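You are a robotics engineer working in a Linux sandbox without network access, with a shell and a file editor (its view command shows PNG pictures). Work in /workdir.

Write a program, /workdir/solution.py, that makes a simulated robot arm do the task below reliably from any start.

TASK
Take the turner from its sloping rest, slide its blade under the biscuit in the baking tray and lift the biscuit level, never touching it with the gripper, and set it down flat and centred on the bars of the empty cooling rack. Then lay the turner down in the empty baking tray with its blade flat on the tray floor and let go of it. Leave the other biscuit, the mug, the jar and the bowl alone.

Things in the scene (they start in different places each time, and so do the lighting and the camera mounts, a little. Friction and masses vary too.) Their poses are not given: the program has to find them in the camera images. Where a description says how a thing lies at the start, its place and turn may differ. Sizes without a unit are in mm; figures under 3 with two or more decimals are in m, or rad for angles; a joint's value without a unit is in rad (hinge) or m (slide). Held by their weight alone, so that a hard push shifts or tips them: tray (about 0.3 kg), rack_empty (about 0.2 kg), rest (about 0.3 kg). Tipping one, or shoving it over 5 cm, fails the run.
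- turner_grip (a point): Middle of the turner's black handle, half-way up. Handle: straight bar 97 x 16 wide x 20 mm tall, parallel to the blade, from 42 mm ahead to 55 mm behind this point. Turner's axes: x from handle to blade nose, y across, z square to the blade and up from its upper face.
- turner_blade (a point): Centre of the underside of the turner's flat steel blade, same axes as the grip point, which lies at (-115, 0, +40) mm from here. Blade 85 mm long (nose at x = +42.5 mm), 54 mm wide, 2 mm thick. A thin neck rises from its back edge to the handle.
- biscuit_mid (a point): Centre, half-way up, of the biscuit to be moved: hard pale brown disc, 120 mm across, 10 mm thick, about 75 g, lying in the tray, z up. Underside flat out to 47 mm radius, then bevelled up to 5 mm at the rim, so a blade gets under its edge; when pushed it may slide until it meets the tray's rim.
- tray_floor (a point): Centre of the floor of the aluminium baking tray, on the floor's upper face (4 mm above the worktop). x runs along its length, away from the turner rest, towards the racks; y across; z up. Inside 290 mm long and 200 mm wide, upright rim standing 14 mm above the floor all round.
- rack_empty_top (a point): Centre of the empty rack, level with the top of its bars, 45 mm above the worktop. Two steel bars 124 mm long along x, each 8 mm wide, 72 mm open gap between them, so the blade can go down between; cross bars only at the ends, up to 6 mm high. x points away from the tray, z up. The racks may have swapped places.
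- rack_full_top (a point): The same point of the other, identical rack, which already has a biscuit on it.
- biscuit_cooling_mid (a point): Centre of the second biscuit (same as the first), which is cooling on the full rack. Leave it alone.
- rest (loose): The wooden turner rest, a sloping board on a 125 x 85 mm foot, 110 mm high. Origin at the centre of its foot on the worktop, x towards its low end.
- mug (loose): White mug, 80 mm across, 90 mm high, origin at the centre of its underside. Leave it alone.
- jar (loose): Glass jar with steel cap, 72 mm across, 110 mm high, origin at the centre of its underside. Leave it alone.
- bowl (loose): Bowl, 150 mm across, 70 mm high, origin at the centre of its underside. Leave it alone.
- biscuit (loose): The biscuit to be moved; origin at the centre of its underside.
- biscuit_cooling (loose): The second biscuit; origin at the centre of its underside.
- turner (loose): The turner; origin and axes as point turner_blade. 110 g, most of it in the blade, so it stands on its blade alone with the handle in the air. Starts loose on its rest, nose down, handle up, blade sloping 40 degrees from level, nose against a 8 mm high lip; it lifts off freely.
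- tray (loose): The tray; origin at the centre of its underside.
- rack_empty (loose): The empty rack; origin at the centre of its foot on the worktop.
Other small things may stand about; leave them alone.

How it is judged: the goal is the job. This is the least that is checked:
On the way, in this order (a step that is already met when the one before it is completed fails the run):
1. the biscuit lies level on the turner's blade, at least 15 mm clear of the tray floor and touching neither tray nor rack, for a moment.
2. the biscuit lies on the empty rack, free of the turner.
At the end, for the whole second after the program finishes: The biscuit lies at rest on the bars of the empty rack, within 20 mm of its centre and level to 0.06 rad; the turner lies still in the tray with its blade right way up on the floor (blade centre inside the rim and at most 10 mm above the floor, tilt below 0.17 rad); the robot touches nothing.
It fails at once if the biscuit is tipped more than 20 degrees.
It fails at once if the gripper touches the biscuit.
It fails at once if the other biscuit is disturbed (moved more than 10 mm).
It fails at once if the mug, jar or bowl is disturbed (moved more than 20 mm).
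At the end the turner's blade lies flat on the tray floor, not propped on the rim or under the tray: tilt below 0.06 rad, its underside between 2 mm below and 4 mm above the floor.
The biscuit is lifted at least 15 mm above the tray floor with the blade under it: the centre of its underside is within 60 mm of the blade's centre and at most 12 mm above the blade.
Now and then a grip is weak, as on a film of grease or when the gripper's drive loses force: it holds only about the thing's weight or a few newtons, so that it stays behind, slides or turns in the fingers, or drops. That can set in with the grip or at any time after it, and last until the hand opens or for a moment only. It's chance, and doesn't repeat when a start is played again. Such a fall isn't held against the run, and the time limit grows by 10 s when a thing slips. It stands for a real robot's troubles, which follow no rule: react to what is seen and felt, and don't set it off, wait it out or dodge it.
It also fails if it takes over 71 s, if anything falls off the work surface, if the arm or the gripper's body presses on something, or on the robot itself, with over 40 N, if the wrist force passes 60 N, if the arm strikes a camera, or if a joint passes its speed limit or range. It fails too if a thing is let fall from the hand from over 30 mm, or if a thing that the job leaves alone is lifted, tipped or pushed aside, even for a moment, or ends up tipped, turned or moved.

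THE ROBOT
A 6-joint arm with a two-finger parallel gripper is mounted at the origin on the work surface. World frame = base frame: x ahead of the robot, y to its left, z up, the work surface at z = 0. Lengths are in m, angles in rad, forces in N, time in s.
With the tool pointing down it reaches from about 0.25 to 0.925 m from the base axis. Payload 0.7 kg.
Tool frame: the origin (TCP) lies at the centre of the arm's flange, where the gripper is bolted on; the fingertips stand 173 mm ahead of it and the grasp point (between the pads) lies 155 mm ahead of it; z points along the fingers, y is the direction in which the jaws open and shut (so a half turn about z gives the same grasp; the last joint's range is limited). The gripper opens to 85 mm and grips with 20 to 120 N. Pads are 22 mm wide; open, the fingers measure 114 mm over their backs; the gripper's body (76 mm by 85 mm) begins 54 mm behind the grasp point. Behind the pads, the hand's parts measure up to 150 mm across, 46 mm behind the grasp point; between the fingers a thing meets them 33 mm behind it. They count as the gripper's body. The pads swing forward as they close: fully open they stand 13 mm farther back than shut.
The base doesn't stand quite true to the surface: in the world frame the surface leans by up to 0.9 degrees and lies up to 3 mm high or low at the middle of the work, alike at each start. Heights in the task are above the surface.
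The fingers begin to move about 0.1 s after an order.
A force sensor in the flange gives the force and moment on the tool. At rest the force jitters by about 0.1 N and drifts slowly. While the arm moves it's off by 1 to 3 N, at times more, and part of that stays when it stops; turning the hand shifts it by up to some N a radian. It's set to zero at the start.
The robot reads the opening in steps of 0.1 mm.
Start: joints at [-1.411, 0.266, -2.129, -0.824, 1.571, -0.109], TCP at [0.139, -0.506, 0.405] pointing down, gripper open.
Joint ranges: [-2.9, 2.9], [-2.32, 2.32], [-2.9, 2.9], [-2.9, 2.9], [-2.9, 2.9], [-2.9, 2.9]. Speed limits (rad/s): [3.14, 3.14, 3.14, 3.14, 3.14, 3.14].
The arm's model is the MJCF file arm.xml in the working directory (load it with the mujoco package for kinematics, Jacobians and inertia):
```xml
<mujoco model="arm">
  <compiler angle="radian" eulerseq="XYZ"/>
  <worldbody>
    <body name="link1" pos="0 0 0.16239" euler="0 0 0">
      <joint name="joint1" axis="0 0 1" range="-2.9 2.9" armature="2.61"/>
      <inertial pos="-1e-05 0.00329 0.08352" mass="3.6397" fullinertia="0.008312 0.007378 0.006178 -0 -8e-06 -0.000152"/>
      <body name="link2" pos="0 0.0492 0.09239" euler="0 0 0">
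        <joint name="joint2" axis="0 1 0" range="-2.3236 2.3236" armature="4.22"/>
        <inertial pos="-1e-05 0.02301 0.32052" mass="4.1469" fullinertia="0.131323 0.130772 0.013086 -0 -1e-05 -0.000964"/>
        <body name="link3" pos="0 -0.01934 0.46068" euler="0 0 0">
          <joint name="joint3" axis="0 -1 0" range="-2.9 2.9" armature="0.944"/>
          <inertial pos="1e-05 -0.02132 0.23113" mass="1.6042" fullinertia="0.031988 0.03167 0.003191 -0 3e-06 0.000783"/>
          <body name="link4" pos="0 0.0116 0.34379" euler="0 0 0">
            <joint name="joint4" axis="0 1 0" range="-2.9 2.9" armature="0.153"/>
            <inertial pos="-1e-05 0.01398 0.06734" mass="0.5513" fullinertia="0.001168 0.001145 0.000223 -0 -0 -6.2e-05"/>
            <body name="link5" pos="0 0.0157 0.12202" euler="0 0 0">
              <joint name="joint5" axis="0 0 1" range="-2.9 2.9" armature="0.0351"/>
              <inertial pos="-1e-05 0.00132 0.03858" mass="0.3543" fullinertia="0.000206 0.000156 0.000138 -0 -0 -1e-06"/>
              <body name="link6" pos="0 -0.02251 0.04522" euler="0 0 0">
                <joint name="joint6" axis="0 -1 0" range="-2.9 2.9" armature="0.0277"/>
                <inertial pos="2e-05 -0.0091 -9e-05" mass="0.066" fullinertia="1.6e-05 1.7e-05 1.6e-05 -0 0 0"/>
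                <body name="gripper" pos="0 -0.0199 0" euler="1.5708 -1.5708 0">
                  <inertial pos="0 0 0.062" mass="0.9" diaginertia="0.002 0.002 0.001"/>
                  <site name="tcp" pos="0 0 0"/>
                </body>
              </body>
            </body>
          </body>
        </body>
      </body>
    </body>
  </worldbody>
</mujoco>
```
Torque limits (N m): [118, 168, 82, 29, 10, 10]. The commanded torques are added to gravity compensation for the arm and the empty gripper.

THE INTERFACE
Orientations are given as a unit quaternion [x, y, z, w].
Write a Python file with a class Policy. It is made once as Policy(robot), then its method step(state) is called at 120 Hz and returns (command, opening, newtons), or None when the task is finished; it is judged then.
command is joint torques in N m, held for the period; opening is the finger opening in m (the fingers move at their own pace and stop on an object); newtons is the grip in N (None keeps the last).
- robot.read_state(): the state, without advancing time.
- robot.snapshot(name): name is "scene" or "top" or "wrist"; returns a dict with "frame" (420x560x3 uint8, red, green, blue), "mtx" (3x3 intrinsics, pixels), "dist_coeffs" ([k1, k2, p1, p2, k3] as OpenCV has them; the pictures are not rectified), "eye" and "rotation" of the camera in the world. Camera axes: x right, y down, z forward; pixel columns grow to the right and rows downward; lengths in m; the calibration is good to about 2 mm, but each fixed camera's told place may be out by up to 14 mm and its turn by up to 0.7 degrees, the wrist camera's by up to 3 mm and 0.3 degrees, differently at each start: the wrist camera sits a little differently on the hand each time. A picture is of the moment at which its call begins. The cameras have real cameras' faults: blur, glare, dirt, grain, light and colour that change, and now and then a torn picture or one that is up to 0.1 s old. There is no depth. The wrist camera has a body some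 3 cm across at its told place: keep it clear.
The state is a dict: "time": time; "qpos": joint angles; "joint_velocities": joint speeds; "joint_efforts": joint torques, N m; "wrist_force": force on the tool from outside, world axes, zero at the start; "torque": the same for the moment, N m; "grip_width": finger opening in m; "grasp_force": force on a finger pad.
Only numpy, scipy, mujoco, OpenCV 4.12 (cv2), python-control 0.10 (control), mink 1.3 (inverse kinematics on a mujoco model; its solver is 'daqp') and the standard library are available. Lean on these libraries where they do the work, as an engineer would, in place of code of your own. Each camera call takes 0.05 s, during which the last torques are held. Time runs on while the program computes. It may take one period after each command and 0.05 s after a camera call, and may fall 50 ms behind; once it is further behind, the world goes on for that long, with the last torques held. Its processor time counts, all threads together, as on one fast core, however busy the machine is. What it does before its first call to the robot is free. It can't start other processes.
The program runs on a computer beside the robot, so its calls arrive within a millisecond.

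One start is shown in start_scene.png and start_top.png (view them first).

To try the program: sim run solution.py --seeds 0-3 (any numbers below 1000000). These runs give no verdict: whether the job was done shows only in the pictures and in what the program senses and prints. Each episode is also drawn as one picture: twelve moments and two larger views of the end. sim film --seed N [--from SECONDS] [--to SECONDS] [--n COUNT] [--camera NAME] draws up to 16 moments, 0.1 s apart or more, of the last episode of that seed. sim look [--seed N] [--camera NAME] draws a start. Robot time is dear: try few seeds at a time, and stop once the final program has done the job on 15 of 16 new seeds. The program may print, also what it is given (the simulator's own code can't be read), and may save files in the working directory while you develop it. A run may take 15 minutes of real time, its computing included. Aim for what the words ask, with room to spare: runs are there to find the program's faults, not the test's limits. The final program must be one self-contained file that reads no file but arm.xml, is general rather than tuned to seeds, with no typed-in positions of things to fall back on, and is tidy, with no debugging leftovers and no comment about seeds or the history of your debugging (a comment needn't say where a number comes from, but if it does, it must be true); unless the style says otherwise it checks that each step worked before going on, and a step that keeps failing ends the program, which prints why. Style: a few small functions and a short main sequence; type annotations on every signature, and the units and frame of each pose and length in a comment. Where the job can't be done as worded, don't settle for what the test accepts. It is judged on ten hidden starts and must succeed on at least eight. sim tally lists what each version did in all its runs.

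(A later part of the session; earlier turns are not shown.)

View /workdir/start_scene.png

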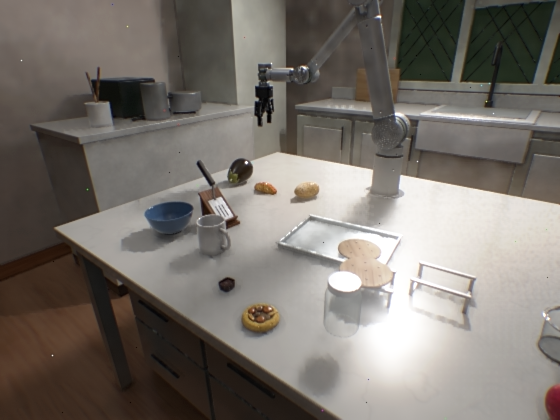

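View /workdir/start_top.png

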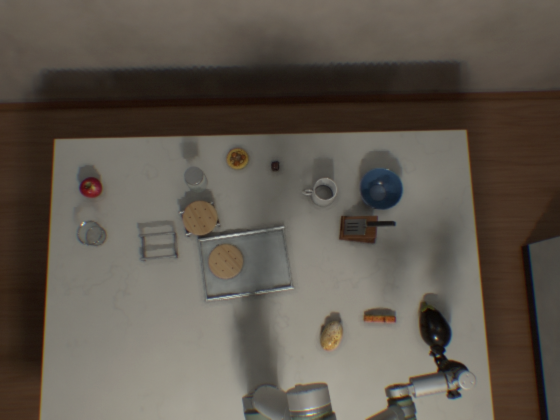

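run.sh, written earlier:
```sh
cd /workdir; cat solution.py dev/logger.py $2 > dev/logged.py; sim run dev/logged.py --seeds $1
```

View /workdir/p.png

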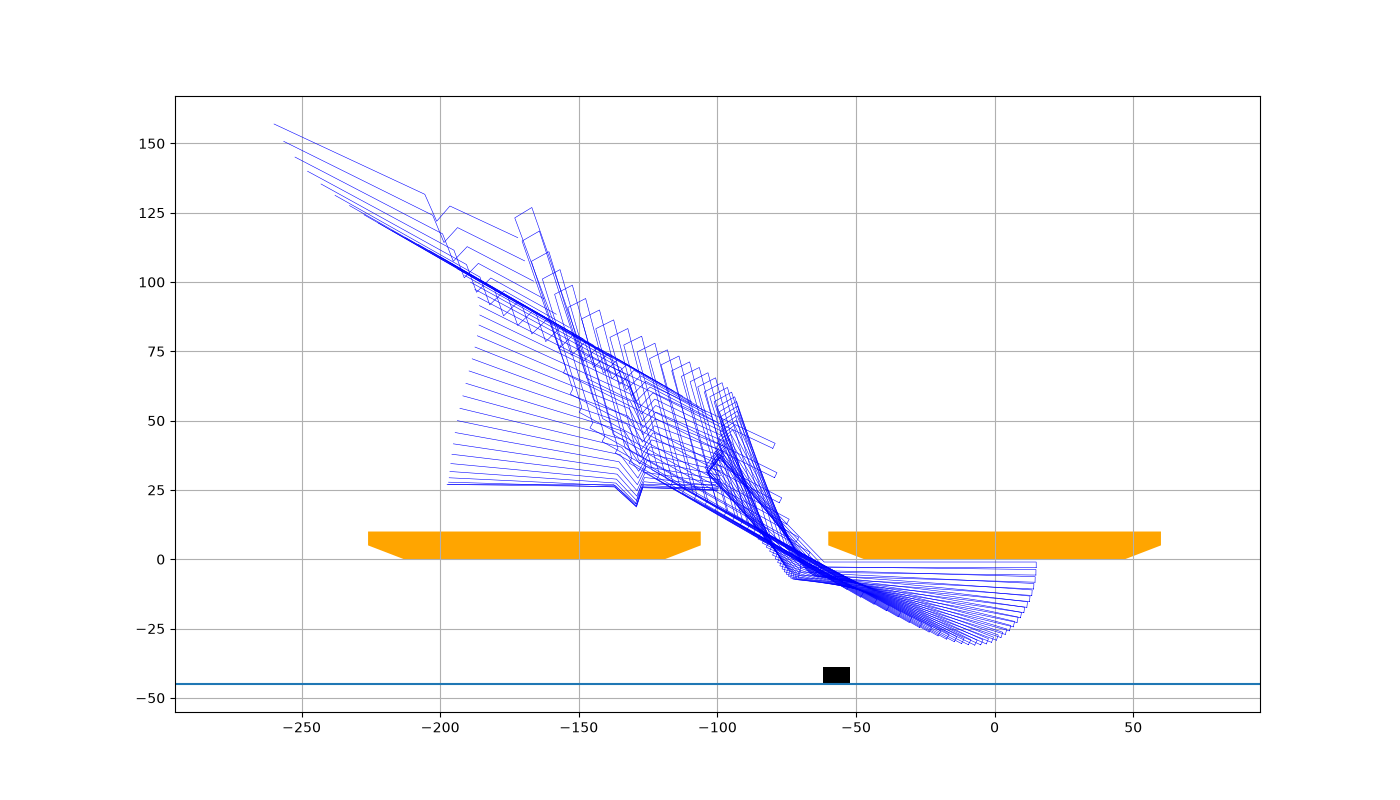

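```bash
cd /workdir; time bash dev/run.sh 15,1,24,30
```

```text
seed 15: ran (34.27 s, 1.23 s of it while the program computed)
  peaks (forces smoothed over 0.04 s; joint_speed as a share of its limit): {'wrist_N': 3.93, 'joint_speed': 0.7}
  printed:
    0.0 overview
    0.4 locate_rack
       fit RACK [587.6 347.8  51.3 108.5   0.    0. ] s=0.46 vs guess [-0.2  0.1  0.1 -0.   0.   0. ]
    4.8 locate_tray
       fit TRAY [434.6  72.7   1.6  82.2   0.    0. ] s=0.56 vs guess [ 0.   0.  -0.1 -0.   0.   0. ]
       fit BISCUIT [461.2 141.4   4.   82.2   0.    0. ] s=0.59 vs guess [ 11.7 -17.    2.4  -0.    0.    0. ]
       -> biscuit in tray [ 71.6 -17.1   2.4]
    7.0 locate_turner
       fit TURNER [ 487.  -396.3   53.9   88.7   40.1   -0.2] s=0.59 vs guess [-0.1 -0.1 -0.   0.4  0.1 -1.6]
       -> [ 486.8 -396.2   53.8   88.3   40.     1.1] [0.58, 0.58, 0.59]
    9.6 grasp
    11.3 slide_under
    11.3 lift_turner
    11.9 check_grip
       fit BLADE [ 484.8 -393.2   83.6   88.3   41.5    1.1] s=0.72 vs guess [-0.9  2.3  5.4 -0.   1.5  0. ]
       -> grip [ 0.3  2.3  7.9 -0.   1.5  0. ] w 0.014008
    14.6 check_grip
       fit BLADE [446.8  33.7 107.   82.2  12.9  -0. ] s=0.57 vs guess [ 1.9 -0.2 -4.6 -0.  -1.1  0. ]
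       -> grip [ 1.2  2.1  1.3  0.   0.3 -0. ] w 0.014008
    15.4 touch_down
       -> True nose [452.2  74.1   6.4  82.2  14.   -0. ]
    18.6 lift_biscuit
    19.4 see_biscuit
       fit BISCUIT [457.6 153.7  27.5  82.2   0.    0. ] s=0.35 vs guess [ 8.5  1.8 -4.2 -0.   0.   0. ]
       -> [36.   1.8 -2.2]
    19.6 set_on_rack
    21.5 see_biscuit
       fit BISCUIT [586.6 347.8  58.6 108.4  -0.    0. ] s=0.35 vs guess [ 8.8  2.1 -4.9  0.   0.   0. ]
       -> [36.3  2.1 -2.9]
    21.7 touch_down
       -> True nose [586.5 354.4  48.9 108.4  -0.    0. ]
    23.0 withdraw
    25.5 on_rack
       fit BISCUIT [586.3 346.9  45.8 108.5   0.    0. ] s=0.30 vs guess [-0.4  1.5 -6.  -0.   0.   0. ]
    25.7 lay_down
    27.0 check_grip
       fit BLADE [442.7 130.  101.5  82.3   1.6  -0. ] s=0.50 vs guess [ 0.2 -0.2 -1.3  0.   0.1 -0. ]
       -> grip [ 1.5  1.9  0.1  0.   0.4 -0. ] w 0.014008
    27.8 touch_down
       -> True nose [448.3 171.7   5.3  82.2   1.5   0. ]
    28.9 release
    29.9 locate_tray
       fit TRAY [433.9  66.7   1.9  82.3   0.    0. ] s=0.55 vs guess [-5.8 -0.1  0.4 -0.   0.   0. ]
       -> biscuit in tray [ 299.2 -114.8   50. ]
    31.5 locate_turner
       fit TURNER [441.5 130.3   6.1  80.8   0.6   2.9] s=0.47 vs guess [ 0.1  0.1  0.3 -0.7  0.6  2.9]
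       -> [441.6 130.2   5.8  81.5   0.    0. ] [0.46, 0.47, 0.47]
    Done: the biscuit is on the rack and the turner lies in the tray.
    dev/data/run_1799217946480932754.pkl
seed 1: ran (39.37 s, 2.04 s of it while the program computed)
  peaks (forces smoothed over 0.04 s; joint_speed as a share of its limit): {'wrist_N': 3.15, 'joint_speed': 0.65}
  printed:
    0.0 overview
    0.4 locate_rack
       fit RACK [592.3 210.4  48.3  97.3   0.    0. ] s=0.47 vs guess [-0.1 -0.  -0.5 -0.3  0.   0. ]
    4.5 locate_tray
       fit TRAY [598.7 -66.1   5.5  97.7   0.    0. ] s=0.55 vs guess [ 0.  0.  0. -0.  0.  0.]
       fit BISCUIT [590.7 -11.1   4.9  97.7   0.    0. ] s=0.68 vs guess [-4.4  0.6 -0.6 -0.   0.   0. ]
       -> biscuit in tray [55.6  0.6 -0.6]
    6.5 locate_turner
       fit TURNER [ 515.2 -428.3   52.8   78.1   40.6   -0.1] s=0.53 vs guess [-0.2 -0.1 -0.3 -0.1  0.6 -0. ]
       -> [ 515.1 -428.    52.8   78.2   40.    -0. ] [0.51, 0.52, 0.53]
    8.8 grasp
    10.5 slide_under
    10.5 lift_turner
    11.0 check_grip
       fit BLADE [ 513.5 -425.4   79.8   78.2   40.8   -0. ] s=0.67 vs guess [ 0.4  2.2  2.8  0.   0.8 -0. ]
       -> grip [ 1.1  2.2  4.3  0.   0.8 -0. ] w 0.014144
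    13.5 check_grip
       fit BLADE [ 605.6 -120.3  114.3   97.7   10.9    0. ] s=0.57 vs guess [-0.3 -0.2 -1.7  0.  -3.1 -0. ]
       -> grip [-1.6  2.  -2.9  0.  -2.3 -0. ] w 0.014144
    14.3 touch_down
       -> True nose [600.  -78.5   8.2  97.7  14.   -0. ]
    18.0 lift_biscuit
    18.8 see_biscuit
       fit BISCUIT [590.1   8.7  27.5  97.7   0.    0. ] s=0.42 vs guess [ 0.5 -2.2 -5.9  0.   0.   0. ]
       -> [28.  -2.2 -3.9]
    19.0 set_on_rack
    20.8 see_biscuit
       fit BISCUIT [593.  210.8  55.3  97.4   0.   -0. ] s=0.42 vs guess [ 1.  -1.8 -5.  -0.   0.   0. ]
       -> [28.5 -1.8 -3. ]
    21.0 touch_down
       -> True nose [589.4 224.5  49.   97.4   0.   -0. ]
    22.1 withdraw
    24.5 on_rack
       fit BISCUIT [592.5 211.1  45.1  97.3   0.    0. ] s=0.29 vs guess [ 0.7 -0.3 -6.9  0.   0.   0. ]
    24.7 lay_down
    25.7 check_grip
       fit BLADE [591.1  -6.  104.1  97.7   3.3  -0. ] s=0.49 vs guess [ 3.  -0.3 -2.6  0.   1.8 -0. ]
       -> grip [ 2.8  1.7 -2.2  0.  -0.5 -0. ] w 0.014144
    26.4 touch_down
       -> True nose [585.4  32.9   4.2  97.7   1.5  -0. ]
    27.8 release
    28.8 locate_tray
       fit TRAY [601.5 -85.6   6.2  97.8   0.    0. ] s=0.48 vs guess [ 0.1 -0.1  0.1  0.   0.   0. ]
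       -> biscuit in tray [294.6 -30.9  45.8]
    30.4 locate_turner
    31.7 search_turner
       fit TURNER [591.1 -13.7   6.4  97.3   1.1  -0.2] s=0.35 vs guess [ 0.3 -0.  -0.9  0.1  1.1 -0.2]
       fit TURNER [590.8 -13.6   5.4  97.1   2.1   0.7] s=0.36 vs guess [ 0.5 -0.1 -1.8 -0.4  2.1  0.7]
       -> [590.8 -14.2   7.2  97.5   0.    0. ] [0.35, 0.36, 0.36]
    Done: the biscuit is on the rack and the turner lies in the tray.
    dev/data/run_1799217946176703456.pkl
seed 24: ran (59.23 s, 2.23 s of it while the program computed)
  peaks (forces smoothed over 0.04 s; joint_speed as a share of its limit): {'wrist_N': 13.13, 'joint_speed': 0.66}
  printed:
    0.0 overview
    0.4 locate_rack
       fit RACK [580.  231.8  49.5  96.7   0.    0. ] s=0.44 vs guess [ 0.  0.  0. -0.  0.  0.]
    4.5 locate_tray
       fit TRAY [480.6 -31.5  -7.   90.2   0.    0. ] s=0.58 vs guess [-0.1 -0.1  0.1 -0.1  0.   0. ]
       fit BISCUIT [470.   32.2   3.6  90.2   0.    0. ] s=0.65 vs guess [ 3.7 10.5 10.6  0.   0.   0. ]
       -> biscuit in tray [63.7 10.5 10.6]
    6.5 locate_turner
       fit TURNER [ 473.2 -271.6   51.5   86.1   39.6   -0.5] s=0.61 vs guess [ 0.   0.   0.7  0.1 -0.4 -0.3]
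       -> [ 473.2 -272.    51.    86.    40.    -0.3] [0.6, 0.6, 0.61]
    8.6 grasp
    10.3 slide_under
    10.3 lift_turner
    10.8 check_grip
       fit BLADE [ 470.9 -270.5   79.7   86.    40.3   -0.3] s=0.71 vs guess [-1.3  2.4  3.7 -0.   0.3 -0. ]
       -> grip [-1.1  2.4  4.2 -0.   0.3 -0. ] w 0.014144
    12.9 check_grip
       fit BLADE [470.5 -76.9  99.2  90.2  13.4   0. ] s=0.66 vs guess [ 1.4 -0.3 -3.9  0.  -0.7  0. ]
       -> grip [-0.3  2.1 -0.9 -0.  -0.4 -0. ] w 0.014008
    13.7 touch_down
       -> False nose [472.9 -33.  -16.6  90.   13.4  -0.5]
    Starting again: the blade did not meet the tray floor
    15.9 recover
    16.4 put_back
    16.4 settle
    18.0 release
    19.0 locate_tray
       fit TRAY [480.6 -37.4  -6.8  90.3   0.    0. ] s=0.52 vs guess [-0.2 -0.1  0.2 -0.   0.   0. ]
       fit BISCUIT [473.7  45.3   4.6  90.3   0.    0. ] s=0.65 vs guess [22.8  6.4 11.3  0.   0.   0. ]
       -> biscuit in tray [82.8  6.3 11.5]
    20.8 locate_turner
       fit TURNER [478.1 -56.3   5.9  91.4  -1.8  -6.6] s=0.43 vs guess [-0.6 -0.5  0.5  2.2 -1.8 -6.6]
       -> [477.6 -55.7   5.3  89.2   0.    0. ] [0.41, 0.41, 0.43]
    22.5 grasp
    24.4 slide_under
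    25.8 lift_biscuit
    26.7 see_biscuit
       fit BISCUIT [469.9  42.4  28.2  90.3   0.    0. ] s=0.41 vs guess [ 4.8  5.1 -2.6  0.   0.   0. ]
       -> [32.3  5.1 -0.6]
    26.9 set_on_rack
    28.7 see_biscuit
       fit BISCUIT [577.2 231.7  57.4  96.7   0.   -0. ] s=0.41 vs guess [ 5.3  4.9 -4.1  0.   0.  -0. ]
       -> [32.8  4.9 -2.1]
    28.9 touch_down
       -> True nose [580.8 242.   46.9  96.7   0.   -0. ]
    30.2 withdraw
    32.5 on_rack
       fit BISCUIT [576.9 231.9  45.3  96.7   0.    0. ] s=0.35 vs guess [ 0.4  3.1 -4.7 -0.   0.   0. ]
    32.7 lay_down
    33.8 check_grip
       fit BLADE [478.8  19.   93.4  90.3  -0.1  -0. ] s=0.57 vs guess [-1.2  1.6 -1.1 -0.  -1.6  0. ]
       -> grip [-2.4  1.6 -3.9 -0.  -1.6  0. ] w 0.014008
    34.6 touch_down
       -> True nose [480.1  62.5   4.9  90.4   1.5  -0. ]
    35.1 release
    36.2 locate_tray
       fit TRAY [479.7 -39.9 -13.3  90.5   0.    0. ] s=0.52 vs guess [-0.  0.  0. -0.  0.  0.]
       -> biscuit in tray [ 270.9 -102.7   63.2]
    37.7 locate_turner
       fit TURNER [480.2  21.    5.8  91.1  -1.8  -5.2] s=0.46 vs guess [-0.1 -0.5  0.6  1.5 -1.8 -5.2]
       -> [479.7  21.1   5.2  89.6   0.    0. ] [0.44, 0.44, 0.46]
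    39.0 grasp
    40.9 lift_turner
    41.4 check_grip
       fit BLADE [477.7  20.6  31.4  89.6  -1.   -0. ] s=0.55 vs guess [-0.5  2.   1.2  0.  -1.  -0. ]
       -> grip [-1.3  2.  -0.5  0.  -1.  -0. ] w 0.014144
    42.3 lay_down
    43.1 check_grip
       fit BLADE [479.6  17.6  86.5  90.5   1.1   0. ] s=0.52 vs guess [ 0.1 -0.4 -1.4 -0.  -0.4 -0. ]
       -> grip [-1.4  1.6 -2.6  0.  -1.4 -0. ] w 0.014144
    43.9 touch_down
       -> True nose [480.9  63.    1.   90.3   0.7  -0.4]
    44.4 release
    45.5 locate_tray
       fit TRAY [480.6 -36.8  -6.3  90.4   0.    0. ] s=0.51 vs guess [-0.  0.  0.  0.  0.  0.]
       -> biscuit in tray [ 267.9 -101.4   56.2]
    47.0 locate_turner
       fit TURNER [479.4  23.7   6.1  91.3  -1.3  -4.3] s=0.45 vs guess [ 0.2 -0.5  0.4  1.1 -1.3 -4.3]
       -> [479.   23.5   5.7  90.2   0.    0. ] [0.44, 0.44, 0.45]
    48.4 grasp
    50.2 lift_turner
    50.8 check_grip
       fit BLADE [477.1  23.   30.9  90.2  -0.9  -0. ] s=0.55 vs guess [-0.5  1.9  0.1 -0.  -0.9  0. ]
       -> grip [-1.2  1.9 -1.4 -0.  -0.9  0. ] w 0.014008
    51.7 lay_down
    52.4 check_grip
       fit BLADE [480.6  20.6  93.8  90.4   1.    0. ] s=0.57 vs guess [-0.1 -0.4 -1.2  0.  -0.5  0. ]
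       -> grip [-1.6  1.5 -3.5  0.  -1.4  0. ] w 0.014008
    53.2 touch_down
       -> True nose [480.   63.2   5.4  90.4   1.5  -0. ]
    53.7 release
    54.8 locate_tray
       fit TRAY [480.6 -38.7  -8.3  90.5   0.    0. ] s=0.53 vs guess [ 0.1 -0.  -0.   0.   0.   0. ]
       -> biscuit in tray [ 269.7 -101.9   58.2]
    56.3 locate_turner
       fit TURNER [480.1  22.    5.5  91.   -2.   -3.8] s=0.45 vs guess [-0.  -0.3 -0.2  1.2 -2.  -3.8]
       -> [479.8  22.    5.7  89.8   0.    0. ] [0.44, 0.43, 0.45]
    Stopped: the job is not done after 4 attempts
    dev/data/run_1799217946158571440.pkl
seed 30: ran (32.66 s, 1.19 s of it while the program computed)
  peaks (forces smoothed over 0.04 s; joint_speed as a share of its limit): {'wrist_N': 16.99, 'joint_speed': 0.7}
  printed:
    0.0 overview
    0.4 locate_rack
       fit RACK [618.3 282.6  47.6 106.8   0.    0. ] s=0.45 vs guess [0. 0. 0. 0. 0. 0.]
    4.6 locate_tray
       fit TRAY [630.5 -60.   -1.7  91.6   0.    0. ] s=0.61 vs guess [-0.  0.  0.  0.  0.  0.]
       fit BISCUIT [600.2  19.    4.7  91.6   0.    0. ] s=0.63 vs guess [19.8 28.1  6.4  0.   0.   0. ]
       -> biscuit in tray [79.8 28.1  6.3]
    6.7 locate_turner
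       fit TURNER [ 441.7 -363.7   50.    90.1   39.6   -0.5] s=0.56 vs guess [ 0.1 -0.1  0.2  0.5 -0.4 -1.7]
       -> [ 441.6 -363.9   49.9   89.5   40.     0.8] [0.55, 0.55, 0.56]
    8.9 grasp
    10.7 slide_under
    10.7 lift_turner
    11.2 check_grip
       fit BLADE [ 441.2 -361.7   81.4   89.5   40.9    0.8] s=0.69 vs guess [-2.4  0.5  6.3 -0.   0.8  0. ]
       -> grip [-1.8  0.5  7.7 -0.   0.8  0. ] w 0.01428
    13.7 check_grip
       fit BLADE [603.2 -90.7 109.3  91.6  16.4  -0. ] s=0.54 vs guess [-0.5  0.1  0.6 -0.   2.4 -0. ]
       -> grip [-0.3  0.6 12.4  0.   3.2  0. ] w 0.01428
    14.5 touch_down
       -> True nose [602.4 -49.    9.1  91.6  14.   -0. ]
    17.1 lift_biscuit
    17.9 see_biscuit
       fit BISCUIT [606.2  20.8  27.2  91.6   0.    0. ] s=0.39 vs guess [ 6.6 -0.4 -7.4  0.   0.  -0. ]
       -> [34.1 -0.4 -5.4]
    18.2 set_on_rack
    20.1 see_biscuit
       fit BISCUIT [618.3 282.1  52.1 106.8   0.   -0. ] s=0.38 vs guess [ 6.4 -0.1 -7.5 -0.   0.   0. ]
       -> [33.9 -0.1 -5.5]
    20.3 touch_down
       -> True nose [615.6 290.5  50.4 106.8   0.   -0. ]
    21.4 withdraw
    23.7 on_rack
       fit BISCUIT [617.1 285.   43.8 106.8   0.    0. ] s=0.41 vs guess [ 2.6  0.5 -9.6  0.   0.   0. ]
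    23.9 lay_down
    25.1 check_grip
       fit BLADE [629.   -1.2 100.9  91.6   2.1   0. ] s=0.43 vs guess [ 1.1  0.   1.4 -0.   0.6  0. ]
       -> grip [ 1.4  0.7 14.8  0.   3.8  0. ] w 0.01428
    Starting again: the hand bumped into something
    25.9 recover
    26.4 put_back
    26.4 settle
    While putting the turner down: the hand bumped into something
    27.2 release
    28.2 locate_tray
       fit TRAY [630.6 -61.3  -4.   91.7   0.    0. ] s=0.58 vs guess [-0.1  0.1  0.1  0.1  0.   0. ]
       -> biscuit in tray [344.1   2.3  57.4]
    29.8 locate_turner
       fit TURNER [642.2  16.2   5.5  89.6  -0.7   1.9] s=0.47 vs guess [ 0.   0.  -0.2 -0.5 -0.7  1.9]
       -> [642.3  16.2   5.7  90.1   0.    0. ] [0.46, 0.46, 0.47]
    Done: the biscuit is on the rack and the turner lies in the tray.
    dev/data/run_1799217946685012643.pkl
seed 1 drawn, picture: /workdir/pics/film_8_1.png
seed 15 drawn, picture: /workdir/pics/film_8_15.png
seed 24 drawn, picture: /workdir/pics/film_8_24.png
seed 30 drawn, picture: /workdir/pics/film_8_30.png
4 run

real	3m15.591s
user	0m0.075s
sys	0m0.012s
```

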